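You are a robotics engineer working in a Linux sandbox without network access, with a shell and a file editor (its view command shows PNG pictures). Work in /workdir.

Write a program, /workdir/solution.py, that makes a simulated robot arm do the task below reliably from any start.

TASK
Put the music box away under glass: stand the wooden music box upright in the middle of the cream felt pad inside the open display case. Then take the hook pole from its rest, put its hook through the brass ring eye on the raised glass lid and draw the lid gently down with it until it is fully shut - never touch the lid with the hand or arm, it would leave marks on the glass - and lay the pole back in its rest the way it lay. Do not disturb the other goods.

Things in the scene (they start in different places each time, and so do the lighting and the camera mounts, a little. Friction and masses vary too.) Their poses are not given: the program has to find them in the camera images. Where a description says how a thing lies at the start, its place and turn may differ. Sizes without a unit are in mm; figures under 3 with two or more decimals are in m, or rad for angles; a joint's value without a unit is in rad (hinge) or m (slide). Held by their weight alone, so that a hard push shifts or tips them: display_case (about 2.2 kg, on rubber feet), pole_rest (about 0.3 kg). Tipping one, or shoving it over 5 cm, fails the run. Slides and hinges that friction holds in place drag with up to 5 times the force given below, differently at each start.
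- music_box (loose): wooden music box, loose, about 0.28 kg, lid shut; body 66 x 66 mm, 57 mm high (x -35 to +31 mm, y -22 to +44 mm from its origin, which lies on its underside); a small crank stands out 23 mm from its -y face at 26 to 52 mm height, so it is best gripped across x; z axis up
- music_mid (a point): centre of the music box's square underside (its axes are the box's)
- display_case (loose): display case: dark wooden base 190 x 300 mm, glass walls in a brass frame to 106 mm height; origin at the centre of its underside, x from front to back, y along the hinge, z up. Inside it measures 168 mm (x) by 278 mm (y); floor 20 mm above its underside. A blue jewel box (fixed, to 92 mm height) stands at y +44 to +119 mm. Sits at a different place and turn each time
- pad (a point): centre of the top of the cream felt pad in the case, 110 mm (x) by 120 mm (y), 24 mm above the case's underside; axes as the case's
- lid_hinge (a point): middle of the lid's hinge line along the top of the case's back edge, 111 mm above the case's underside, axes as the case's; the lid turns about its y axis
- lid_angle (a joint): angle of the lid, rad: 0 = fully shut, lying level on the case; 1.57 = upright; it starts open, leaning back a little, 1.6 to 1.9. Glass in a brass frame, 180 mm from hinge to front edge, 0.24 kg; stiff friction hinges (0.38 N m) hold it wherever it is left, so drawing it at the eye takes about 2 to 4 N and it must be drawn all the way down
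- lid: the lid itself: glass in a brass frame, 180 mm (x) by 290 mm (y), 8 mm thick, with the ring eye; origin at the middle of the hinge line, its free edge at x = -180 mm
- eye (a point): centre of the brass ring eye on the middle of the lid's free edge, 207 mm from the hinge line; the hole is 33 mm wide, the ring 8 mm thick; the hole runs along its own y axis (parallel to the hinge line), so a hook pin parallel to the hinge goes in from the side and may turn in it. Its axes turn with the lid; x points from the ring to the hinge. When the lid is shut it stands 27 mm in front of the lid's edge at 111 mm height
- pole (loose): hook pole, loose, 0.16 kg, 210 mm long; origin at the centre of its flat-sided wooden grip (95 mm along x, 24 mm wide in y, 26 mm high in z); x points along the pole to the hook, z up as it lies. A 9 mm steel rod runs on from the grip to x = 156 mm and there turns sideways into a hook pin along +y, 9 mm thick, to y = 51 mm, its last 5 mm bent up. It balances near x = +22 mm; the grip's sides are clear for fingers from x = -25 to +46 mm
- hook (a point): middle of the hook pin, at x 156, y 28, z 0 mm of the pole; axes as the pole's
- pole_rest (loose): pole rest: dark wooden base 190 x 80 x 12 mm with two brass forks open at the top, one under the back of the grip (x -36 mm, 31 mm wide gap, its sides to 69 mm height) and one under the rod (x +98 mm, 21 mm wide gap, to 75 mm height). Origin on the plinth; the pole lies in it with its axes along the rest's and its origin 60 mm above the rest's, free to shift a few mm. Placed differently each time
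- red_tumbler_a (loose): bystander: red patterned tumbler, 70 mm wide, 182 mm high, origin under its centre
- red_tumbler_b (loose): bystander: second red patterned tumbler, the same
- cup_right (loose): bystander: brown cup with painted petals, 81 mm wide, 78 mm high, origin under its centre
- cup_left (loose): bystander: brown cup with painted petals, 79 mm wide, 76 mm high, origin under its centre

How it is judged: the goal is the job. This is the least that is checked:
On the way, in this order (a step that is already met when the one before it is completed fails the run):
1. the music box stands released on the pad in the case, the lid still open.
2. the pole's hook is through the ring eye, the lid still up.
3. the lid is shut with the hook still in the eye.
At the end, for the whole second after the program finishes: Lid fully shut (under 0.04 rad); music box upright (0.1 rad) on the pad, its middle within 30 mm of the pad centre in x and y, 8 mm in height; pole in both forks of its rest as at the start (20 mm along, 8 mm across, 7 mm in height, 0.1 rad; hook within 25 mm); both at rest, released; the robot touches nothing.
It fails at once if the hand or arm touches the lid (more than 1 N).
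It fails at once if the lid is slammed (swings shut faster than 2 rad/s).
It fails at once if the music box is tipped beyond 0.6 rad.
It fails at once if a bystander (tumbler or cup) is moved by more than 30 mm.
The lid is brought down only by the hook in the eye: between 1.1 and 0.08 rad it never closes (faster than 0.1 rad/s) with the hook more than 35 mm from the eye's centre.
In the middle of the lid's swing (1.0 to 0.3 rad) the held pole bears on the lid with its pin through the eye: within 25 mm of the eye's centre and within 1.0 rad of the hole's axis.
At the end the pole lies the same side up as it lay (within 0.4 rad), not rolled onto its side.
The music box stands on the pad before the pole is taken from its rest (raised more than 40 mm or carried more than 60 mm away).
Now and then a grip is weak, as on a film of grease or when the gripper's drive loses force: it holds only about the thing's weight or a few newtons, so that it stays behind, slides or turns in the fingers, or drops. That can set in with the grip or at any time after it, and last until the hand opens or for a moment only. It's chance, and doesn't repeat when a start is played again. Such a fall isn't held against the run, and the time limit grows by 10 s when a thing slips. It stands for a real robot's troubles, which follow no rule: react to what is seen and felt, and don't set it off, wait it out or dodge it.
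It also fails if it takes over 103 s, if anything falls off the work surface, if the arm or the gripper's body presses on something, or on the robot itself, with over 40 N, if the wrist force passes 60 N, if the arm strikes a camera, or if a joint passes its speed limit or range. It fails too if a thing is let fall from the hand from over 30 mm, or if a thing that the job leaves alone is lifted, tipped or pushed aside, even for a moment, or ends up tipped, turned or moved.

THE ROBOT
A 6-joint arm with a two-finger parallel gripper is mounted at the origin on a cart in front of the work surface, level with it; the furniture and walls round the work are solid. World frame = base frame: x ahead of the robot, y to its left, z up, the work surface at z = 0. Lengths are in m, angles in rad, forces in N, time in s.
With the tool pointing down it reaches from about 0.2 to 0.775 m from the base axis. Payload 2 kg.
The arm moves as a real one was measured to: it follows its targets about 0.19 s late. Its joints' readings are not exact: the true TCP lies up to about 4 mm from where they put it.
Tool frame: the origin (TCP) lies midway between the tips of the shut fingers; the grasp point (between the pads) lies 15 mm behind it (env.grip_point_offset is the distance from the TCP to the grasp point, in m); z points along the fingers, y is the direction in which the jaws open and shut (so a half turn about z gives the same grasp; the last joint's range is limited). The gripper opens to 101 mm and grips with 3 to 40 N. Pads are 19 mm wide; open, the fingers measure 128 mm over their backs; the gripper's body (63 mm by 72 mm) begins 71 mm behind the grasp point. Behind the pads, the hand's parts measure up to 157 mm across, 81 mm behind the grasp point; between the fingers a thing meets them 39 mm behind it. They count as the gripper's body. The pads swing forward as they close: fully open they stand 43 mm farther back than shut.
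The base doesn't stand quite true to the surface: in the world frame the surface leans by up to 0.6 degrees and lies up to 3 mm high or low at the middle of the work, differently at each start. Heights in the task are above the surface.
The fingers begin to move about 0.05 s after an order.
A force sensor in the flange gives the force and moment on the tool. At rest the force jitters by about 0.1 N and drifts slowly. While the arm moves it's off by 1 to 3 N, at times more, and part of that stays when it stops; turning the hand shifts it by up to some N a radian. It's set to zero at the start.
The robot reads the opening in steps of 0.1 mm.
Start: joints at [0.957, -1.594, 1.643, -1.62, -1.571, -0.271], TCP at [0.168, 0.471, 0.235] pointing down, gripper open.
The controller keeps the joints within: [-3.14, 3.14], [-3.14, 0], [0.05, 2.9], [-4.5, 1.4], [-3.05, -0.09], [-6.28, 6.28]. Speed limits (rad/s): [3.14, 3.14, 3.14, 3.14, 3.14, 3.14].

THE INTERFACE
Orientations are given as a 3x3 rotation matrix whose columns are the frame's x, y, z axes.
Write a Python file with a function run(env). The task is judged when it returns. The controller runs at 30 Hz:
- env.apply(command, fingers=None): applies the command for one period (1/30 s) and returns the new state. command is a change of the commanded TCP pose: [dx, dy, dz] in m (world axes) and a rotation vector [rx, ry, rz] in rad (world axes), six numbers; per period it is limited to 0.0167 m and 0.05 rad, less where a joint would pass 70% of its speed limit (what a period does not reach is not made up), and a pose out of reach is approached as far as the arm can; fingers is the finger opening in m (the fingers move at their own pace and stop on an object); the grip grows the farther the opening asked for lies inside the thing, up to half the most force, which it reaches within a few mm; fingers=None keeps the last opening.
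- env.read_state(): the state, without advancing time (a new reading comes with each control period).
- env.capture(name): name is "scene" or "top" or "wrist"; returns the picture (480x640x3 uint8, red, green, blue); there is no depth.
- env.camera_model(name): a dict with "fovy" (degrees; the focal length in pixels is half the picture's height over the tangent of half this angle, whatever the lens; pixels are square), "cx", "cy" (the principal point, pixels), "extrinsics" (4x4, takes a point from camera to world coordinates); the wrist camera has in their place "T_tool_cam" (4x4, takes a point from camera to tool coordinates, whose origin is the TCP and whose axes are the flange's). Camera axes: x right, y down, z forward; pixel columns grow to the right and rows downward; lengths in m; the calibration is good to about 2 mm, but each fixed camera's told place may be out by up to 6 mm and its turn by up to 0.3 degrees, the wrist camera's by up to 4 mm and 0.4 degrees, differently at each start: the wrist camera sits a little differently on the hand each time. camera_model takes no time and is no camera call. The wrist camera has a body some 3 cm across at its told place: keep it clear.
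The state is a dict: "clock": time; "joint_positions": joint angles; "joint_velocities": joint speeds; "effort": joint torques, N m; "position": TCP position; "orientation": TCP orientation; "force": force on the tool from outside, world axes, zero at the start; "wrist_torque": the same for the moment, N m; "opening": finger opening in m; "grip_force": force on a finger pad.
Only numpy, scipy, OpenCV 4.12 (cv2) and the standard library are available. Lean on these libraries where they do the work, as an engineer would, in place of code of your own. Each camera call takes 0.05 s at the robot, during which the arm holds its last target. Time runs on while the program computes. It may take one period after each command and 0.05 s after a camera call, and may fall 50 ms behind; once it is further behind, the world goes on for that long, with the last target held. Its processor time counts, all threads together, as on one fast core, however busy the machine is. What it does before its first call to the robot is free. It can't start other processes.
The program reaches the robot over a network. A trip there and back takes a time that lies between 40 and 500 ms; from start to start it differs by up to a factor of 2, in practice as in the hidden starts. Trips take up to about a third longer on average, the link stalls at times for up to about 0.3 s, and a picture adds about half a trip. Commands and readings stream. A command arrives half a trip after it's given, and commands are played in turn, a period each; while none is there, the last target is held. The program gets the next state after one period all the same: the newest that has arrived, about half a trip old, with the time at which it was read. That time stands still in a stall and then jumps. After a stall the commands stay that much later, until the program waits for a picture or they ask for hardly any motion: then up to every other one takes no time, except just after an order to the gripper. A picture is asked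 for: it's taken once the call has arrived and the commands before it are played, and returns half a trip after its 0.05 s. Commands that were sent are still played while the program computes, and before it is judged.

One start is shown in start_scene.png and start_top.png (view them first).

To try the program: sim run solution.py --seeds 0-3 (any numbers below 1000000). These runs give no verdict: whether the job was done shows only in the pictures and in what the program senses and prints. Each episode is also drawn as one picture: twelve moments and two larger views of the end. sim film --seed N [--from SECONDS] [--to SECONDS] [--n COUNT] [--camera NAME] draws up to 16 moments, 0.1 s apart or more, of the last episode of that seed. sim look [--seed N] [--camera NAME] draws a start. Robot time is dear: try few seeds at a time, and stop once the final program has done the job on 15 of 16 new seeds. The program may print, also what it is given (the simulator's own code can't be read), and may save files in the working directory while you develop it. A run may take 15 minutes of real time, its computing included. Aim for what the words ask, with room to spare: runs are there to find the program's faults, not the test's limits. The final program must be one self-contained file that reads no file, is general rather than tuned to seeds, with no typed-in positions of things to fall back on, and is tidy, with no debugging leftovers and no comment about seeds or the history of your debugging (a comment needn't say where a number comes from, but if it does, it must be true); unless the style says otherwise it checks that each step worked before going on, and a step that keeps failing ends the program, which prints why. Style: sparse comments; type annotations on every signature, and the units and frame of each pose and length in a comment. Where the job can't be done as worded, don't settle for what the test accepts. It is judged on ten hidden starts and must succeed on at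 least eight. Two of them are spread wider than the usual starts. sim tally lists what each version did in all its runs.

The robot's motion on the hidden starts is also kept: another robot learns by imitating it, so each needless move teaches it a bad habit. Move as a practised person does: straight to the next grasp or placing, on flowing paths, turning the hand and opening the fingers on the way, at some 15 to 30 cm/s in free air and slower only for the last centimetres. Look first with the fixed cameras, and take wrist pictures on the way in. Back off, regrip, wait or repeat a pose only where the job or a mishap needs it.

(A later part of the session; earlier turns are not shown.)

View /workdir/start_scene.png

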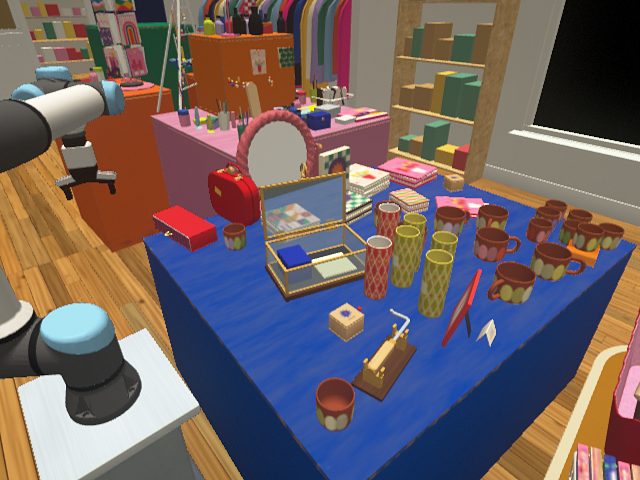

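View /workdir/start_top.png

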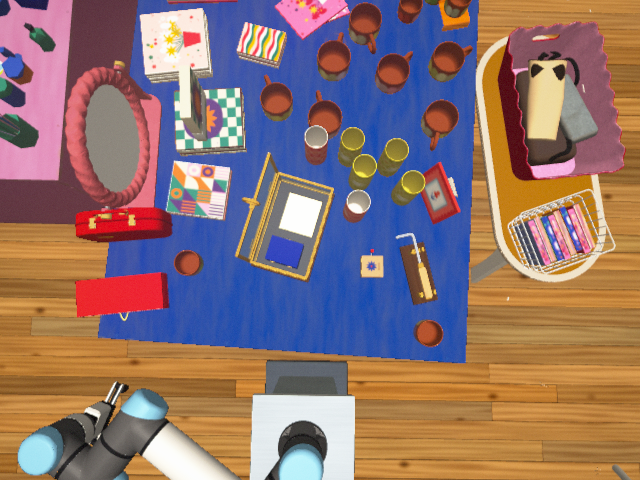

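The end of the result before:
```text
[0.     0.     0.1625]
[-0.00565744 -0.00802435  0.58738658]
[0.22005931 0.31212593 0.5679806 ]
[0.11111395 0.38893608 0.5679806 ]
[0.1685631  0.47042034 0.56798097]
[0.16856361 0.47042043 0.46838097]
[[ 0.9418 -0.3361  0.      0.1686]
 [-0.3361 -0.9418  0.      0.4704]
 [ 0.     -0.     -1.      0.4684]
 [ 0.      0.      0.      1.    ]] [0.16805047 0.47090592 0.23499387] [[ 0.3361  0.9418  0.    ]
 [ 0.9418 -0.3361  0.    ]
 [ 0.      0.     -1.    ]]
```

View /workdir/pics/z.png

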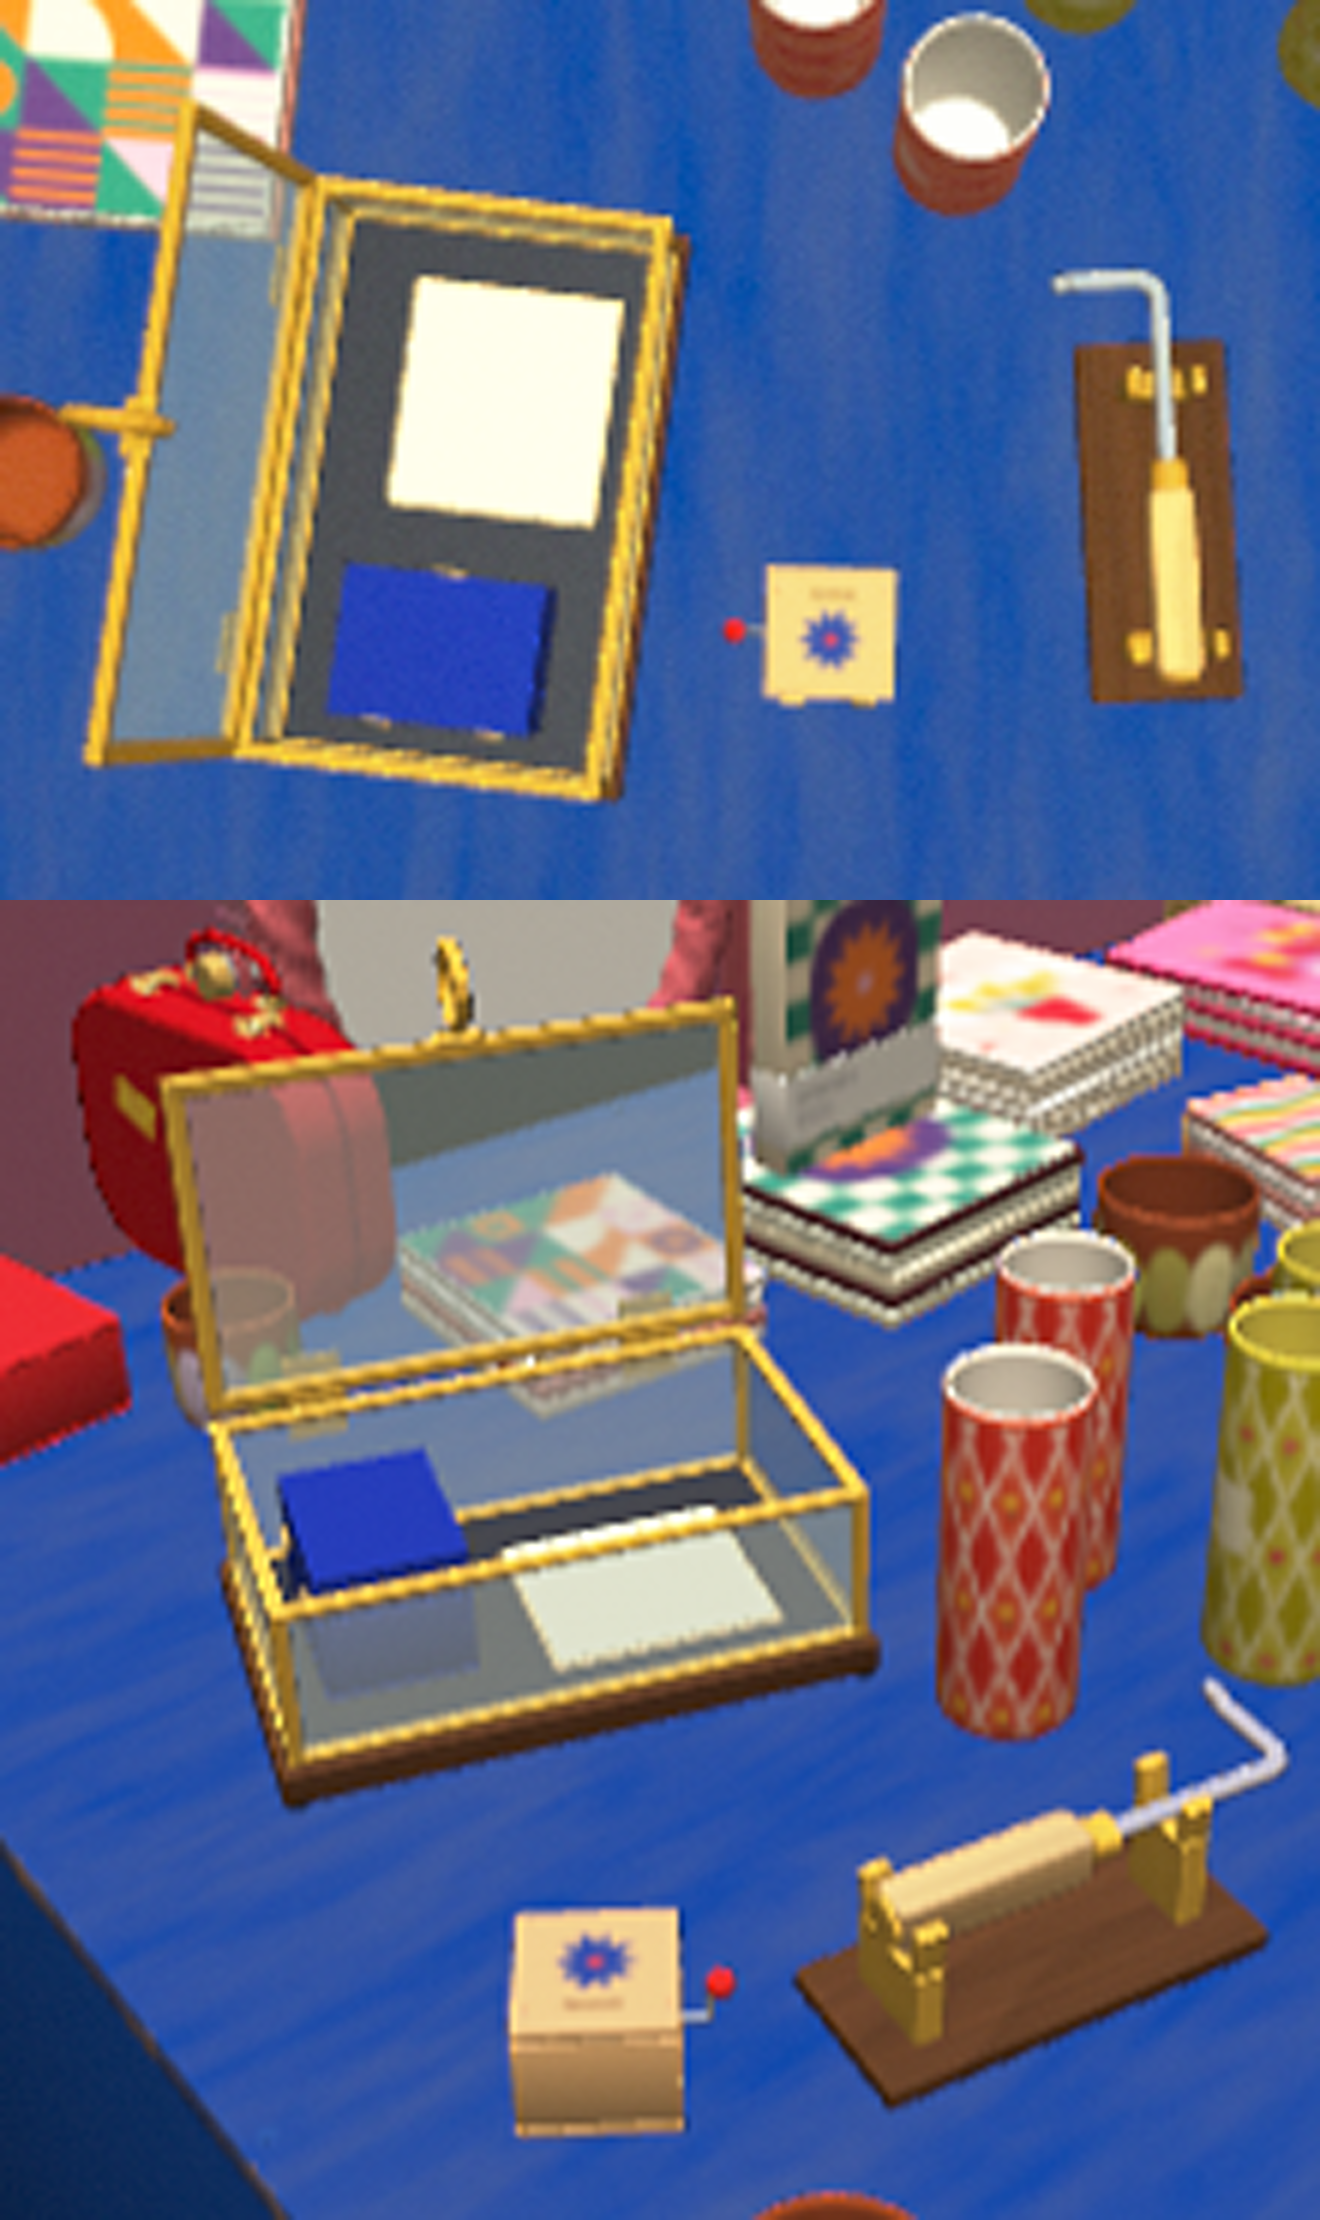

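```bash
cd /workdir; cat > dev/survey.py <<'E'
import numpy as np, cv2, pickle, time
from scipy.spatial.transform import Rotation as Rot
def down(yaw,tilt=0):
    return (Rot.from_euler('z',yaw,degrees=True)*Rot.from_euler('y',-tilt,degrees=True)*Rot.from_euler('x',np.pi)).as_matrix()
def run(env):
    s=env.read_state(); P=[s['position'].copy(),s['orientation'].copy()]
    log=[];views=[]
    def move(p,R,f=None):
        p=np.array(p);dp=p-P[0];dr=Rot.from_matrix(R@P[1].T).as_rotvec()
        n=int(30*max(np.linalg.norm(dp)/.2,np.linalg.norm(dr)/.8,.4));u=np.linspace(0,1,n+1);u=np.diff(u*u*(3-2*u))
        for k in u: log.append(env.apply(np.r_[dp*k,dr*k],f))
        for k in range(14): log.append(env.apply(np.zeros(6)))
        P[:]=p,R
    def snap(n='wrist'):
        im=env.capture(n);views.append(dict(n=n,im=im,m=env.camera_model(n),s=env.read_state()))
    snap('top');snap('scene');snap()
    move([.25,.25,.4],down(70));
    move([.45,.16,.40],down(80,0));snap()
    move([.45,.22,.40],down(80,30));snap()
    move([.42,.27,.39],down(-10,30));snap()
    move([.42,.10,.24],down(80,20));snap()
    move([.42,-.13,.2],down(80,20));snap()
    move([.42,-.13,.12],down(0,0),.08);snap()
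    move([.47,-.29,.24],down(0,0),.066);snap()
    move([.42,-.29,.16],down(0,35),.045);snap()
    move([.42,-.29,.16],down(60,35),.024);snap()
    move([.42,-.29,.16],down(-60,35),0);snap();snap('scene');snap('top')
    pickle.dump((views,log),open('/workdir/data/s_%d.pkl'%time.time_ns(),'wb'))
E
cat > dev/bp.py <<'E'
import numpy as np,pickle,glob,cv2
D=[pickle.load(open(f,'rb')) for f in sorted(glob.glob('/workdir/data/p_*.pkl'))]
def ray(m,uv):
    f=240/np.tan(np.radians(m['fovy'])/2);T=m['extrinsics']
    return T[:3,3],T[:3,:3]@np.array([(uv[0]-m['cx'])/f,(uv[1]-m['cy'])/f,1])
d=D[0];print(d['top_m']['extrinsics'][:3,3])
for uv,z in [((318,286),.057),((376,275),.06),((265,247),.024),((200,250),.31)]:
    o,r=ray(d['top_m'],uv);print(o+r*(z-o[2])/r[2])
cv2.imwrite('pics/z.png',np.vstack([cv2.resize(d['top'][30:330,40:340],None,fx=3,fy=3,interpolation=cv2.INTER_CUBIC),cv2.resize(d['scene'][60:360,120:420],None,fx=3,fy=3,interpolation=cv2.INTER_CUBIC)])[...,::-1])
E
python3 dev/bp.py
```

View /workdir/pics/z.png

```text
[ 0.48109771 -0.01241485  1.49762156]
[ 0.47508797 -0.01615679  0.057     ]
[ 0.50511192 -0.19365445  0.06      ]
[0.60002872 0.14774436 0.024     ]
[0.57242379 0.28078232 0.31      ]
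```

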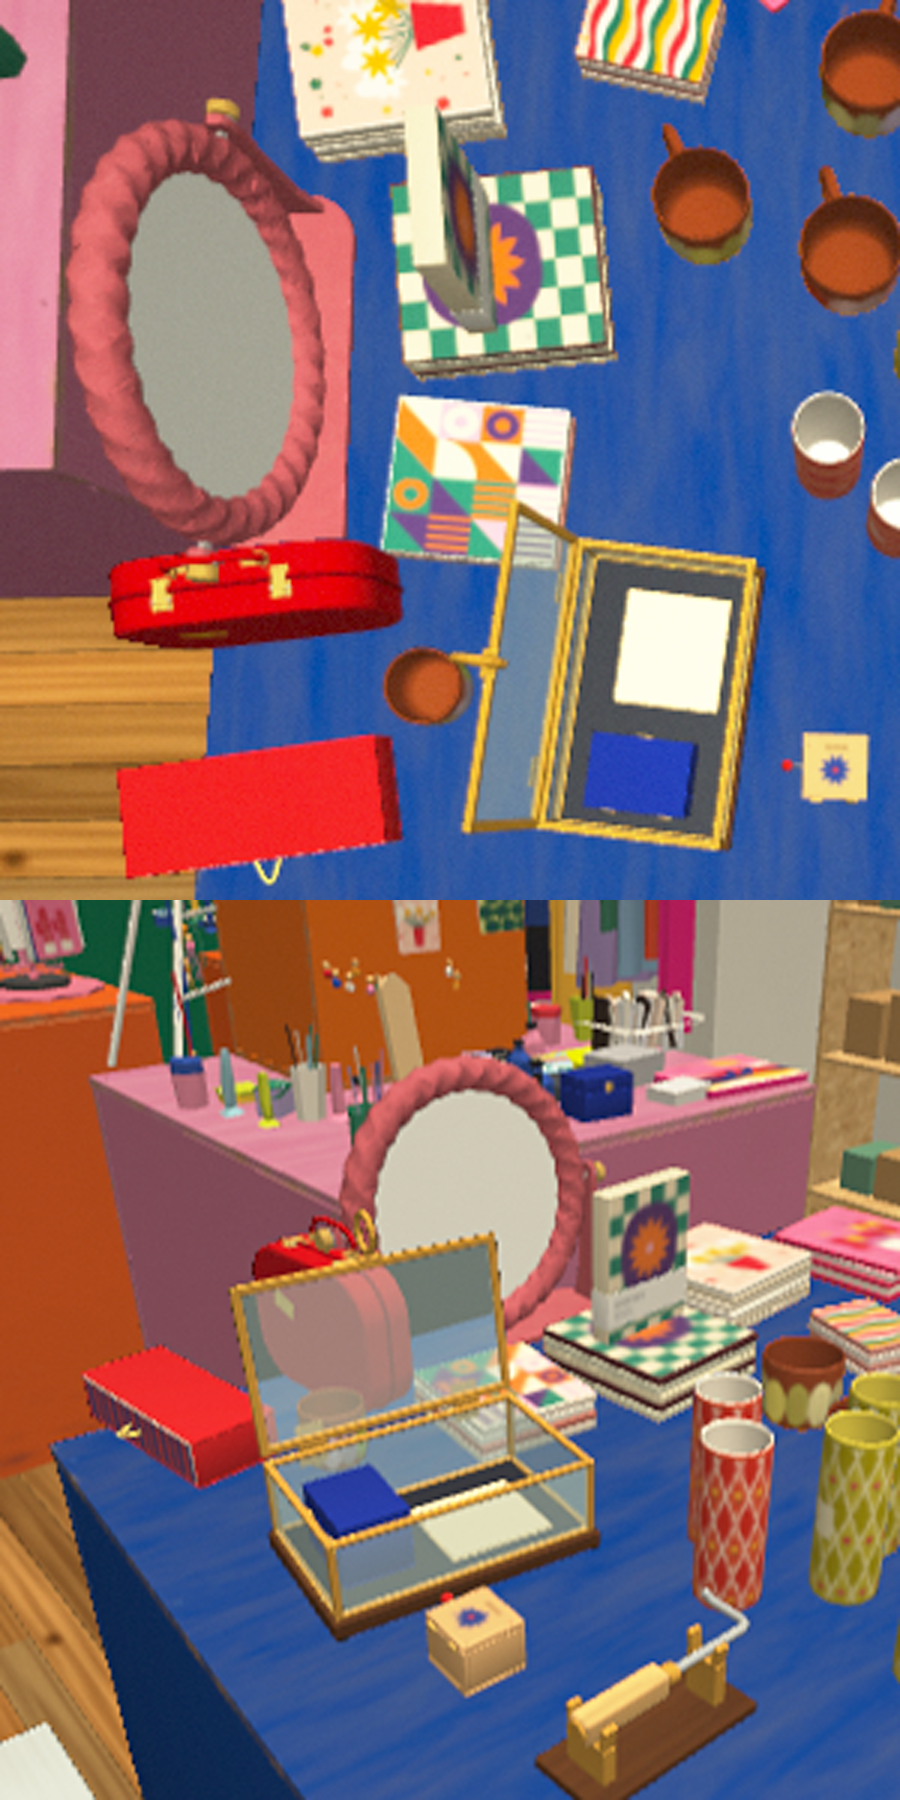

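```bash
cd /workdir; python3 - <<'E'
s=open('dev/survey.py').read()
a=s.index("    move([.25,.25");b=s.index("    pickle.dump")
s=s[:a]+'''    move([.3,.2,.4],down(70));
    move([.54,.17,.40],down(80,0));snap()
    move([.54,.17,.40],down(80,35));snap()
    move([.50,.27,.39],down(-10,30));snap()
    move([.53,.08,.28],down(80,0));snap()
    move([.47,-.06,.2],down(80,20));snap()
    move([.45,-.016,.12],down(0,0),.08);snap()
    move([.50,-.194,.24],down(0,0),.066);snap()
    move([.47,-.194,.16],down(0,35),.045);snap()
    move([.49,-.22,.14],down(60,35),.024);snap()
    move([.49,-.17,.14],down(-60,35),0);snap();snap('scene');snap('top')
'''+s[b:]
open('dev/survey.py','w').write(s)
E
sim run dev/survey.py --seeds 1; cat > dev/sv.py <<'E'
import numpy as np,pickle,glob,cv2
V,log=pickle.load(open(sorted(glob.glob('/workdir/data/s_*.pkl'))[-1],'rb'))
I=[v['im'] for v in V[3:]]
cv2.imwrite('pics/z.png',np.vstack([np.hstack(I[i*3:i*3+3]) for i in range(4)])[...,::-1])
for v in V: print(v['s']['clock'],v['s']['position'].round(4),v['s']['opening'],v['s']['force'].round(1),v['s']['wrist_torque'].round(2))
E
python3 dev/sv.py
```

View /workdir/pics/z.png

```text
seed 1: ran (24.92 s)
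  peaks (forces smoothed over 0.04 s; joint_speed as a share of its limit): {'wrist_N': 1.43, 'joint_speed': 0.56}
seed 1 drawn, picture: /workdir/pics/film_17_1.png
1 run
0.1333 [0.1681 0.4709 0.235 ] 0.100806 [ 0.   0.  -0.1] [-0. -0.  0.]
0.2917 [0.1681 0.4709 0.235 ] 0.100806 [-0.  -0.1 -0. ] [-0.   -0.    0.01]
0.4667 [0.1681 0.4709 0.235 ] 0.100806 [-0.   0.2  0.1] [ 0.01 -0.01 -0.  ]
4.475 [0.5399 0.17   0.4   ] 0.100806 [ 0.3  1.1 -0.3] [-0.   -0.    0.01]
5.85 [0.54 0.17 0.4 ] 0.100806 [ 0.2 -1.  -3.1] [-1.01  0.2  -0.  ]
8.4333 [0.5  0.27 0.39] 0.100806 [-10.8   1.   -2.4] [ 0.17  0.84 -0.08]
11.1 [0.53 0.08 0.28] 0.100806 [1.4 1.5 0.3] [ 0.   -0.01 -0.01]
12.5667 [ 0.47   -0.0599  0.2   ] 0.100806 [ 0.8 -0.3 -0.8] [-0.6   0.11 -0.02]
14.975 [ 0.45  -0.016  0.12 ] 0.08003 [-7.8 -0.   0.5] [-0.    0.03 -0.04]
16.7167 [ 0.5   -0.194  0.24 ] 0.066038 [-8.3  0.5  0. ] [-0.    0.05 -0.04]
18.0917 [ 0.47  -0.194  0.16 ] 0.044944 [-10.1  -0.   -2.5] [ 0.02  1.   -0.05]
20.0333 [ 0.49 -0.22  0.14] 0.023956 [-2.7 -2.6 -3.1] [-0.9   0.53  0.01]
23.2667 [ 0.49 -0.17  0.14] -0.0 [-12.3   8.4  -2.8] [ 0.88  0.44 -0.18]
23.425 [ 0.49 -0.17  0.14] -0.0 [-12.4   8.4  -2.7] [ 0.89  0.44 -0.18]
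23.5833 [ 0.49 -0.17  0.14] -0.0 [-12.5   8.5  -2.9] [ 0.88  0.44 -0.18]
```

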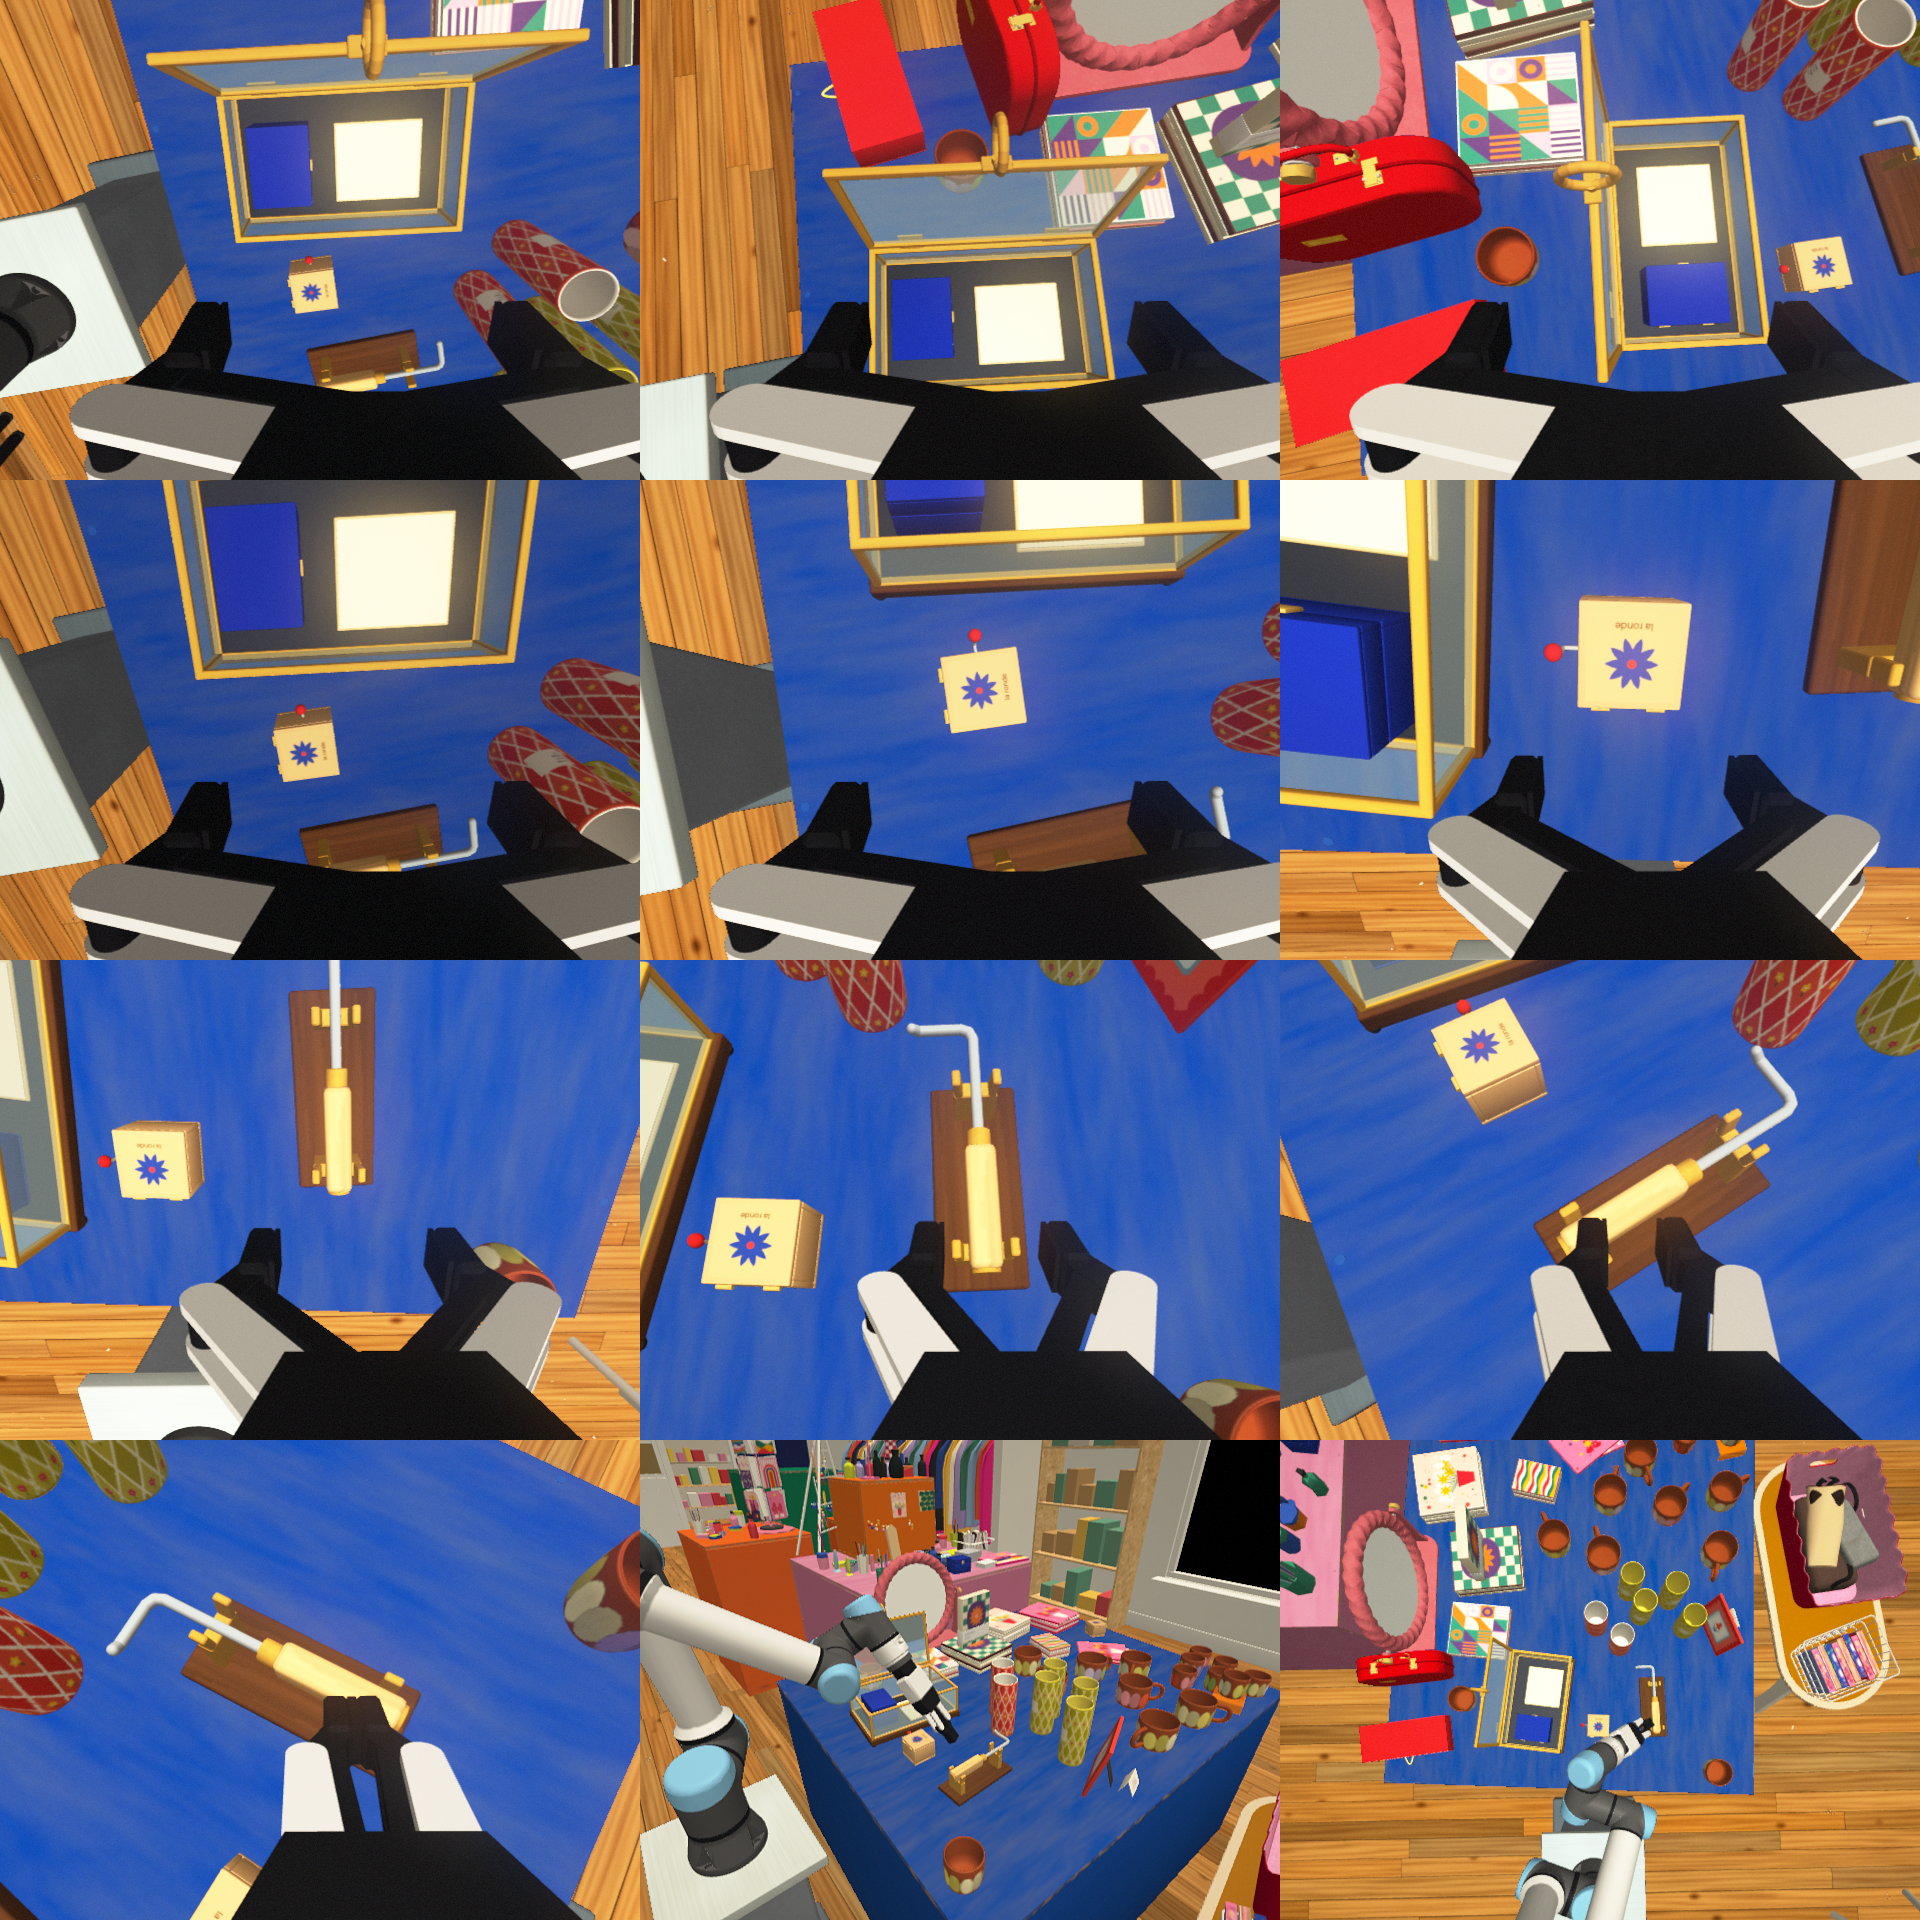

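```bash
cd /workdir; cat > dev/fg.py <<'E'
import numpy as np,pickle,glob,cv2
D=[pickle.load(open(f,'rb')) for f in sorted(glob.glob('/workdir/data/p_*.pkl'))]
def g(im): return (255*(im/255.)**.6).astype(np.uint8)
T=[cv2.resize(g(np.hstack([d['wrist'][280:370,160:260],d['wrist'][280:370,460:560]])),None,fx=3,fy=3,interpolation=cv2.INTER_CUBIC) for d in D[:15]]
cv2.imwrite('pics/z.png',np.vstack([np.hstack(T[i*3:i*3+3]) for i in range(5)])[...,::-1])
print(np.array([d['wrist_m']['T_tool_cam'][:3,3] for d in D]).round(4), {d['wrist_m']['fovy'] for d in D})
V,log=pickle.load(open(sorted(glob.glob('/workdir/data/s_*.pkl'))[-1],'rb'))
cv2.imwrite('pics/z2.png',np.hstack([cv2.resize(V[10]['im'][30:350,230:430],None,fx=4,fy=4,interpolation=cv2.INTER_CUBIC),cv2.resize(V[11]['im'][60:380,270:530],None,fx=4,fy=4,interpolation=cv2.INTER_CUBIC)])[...,::-1])
E
python3 dev/fg.py
```

View /workdir/pics/z.png

View /workdir/pics/z2.png

```text
[[ 0.0827 -0.0201 -0.1739]
 [ 0.0827 -0.0201 -0.1739]
 [ 0.0827 -0.0201 -0.1739]
 [ 0.0827 -0.0201 -0.1739]
 [ 0.0827 -0.0201 -0.1739]
 [ 0.0827 -0.0201 -0.1739]
 [ 0.0827 -0.0201 -0.1739]
 [ 0.0827 -0.0201 -0.1739]
 [ 0.0827 -0.0201 -0.1739]
 [ 0.0827 -0.0201 -0.1739]
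 [ 0.0827 -0.0201 -0.1739]
 [ 0.0827 -0.0201 -0.1739]
 [ 0.0827 -0.0201 -0.1739]
 [ 0.0827 -0.0201 -0.1739]
 [ 0.0827 -0.0201 -0.1739]
 [ 0.0827 -0.0201 -0.1739]] {63.16890392963391}
```

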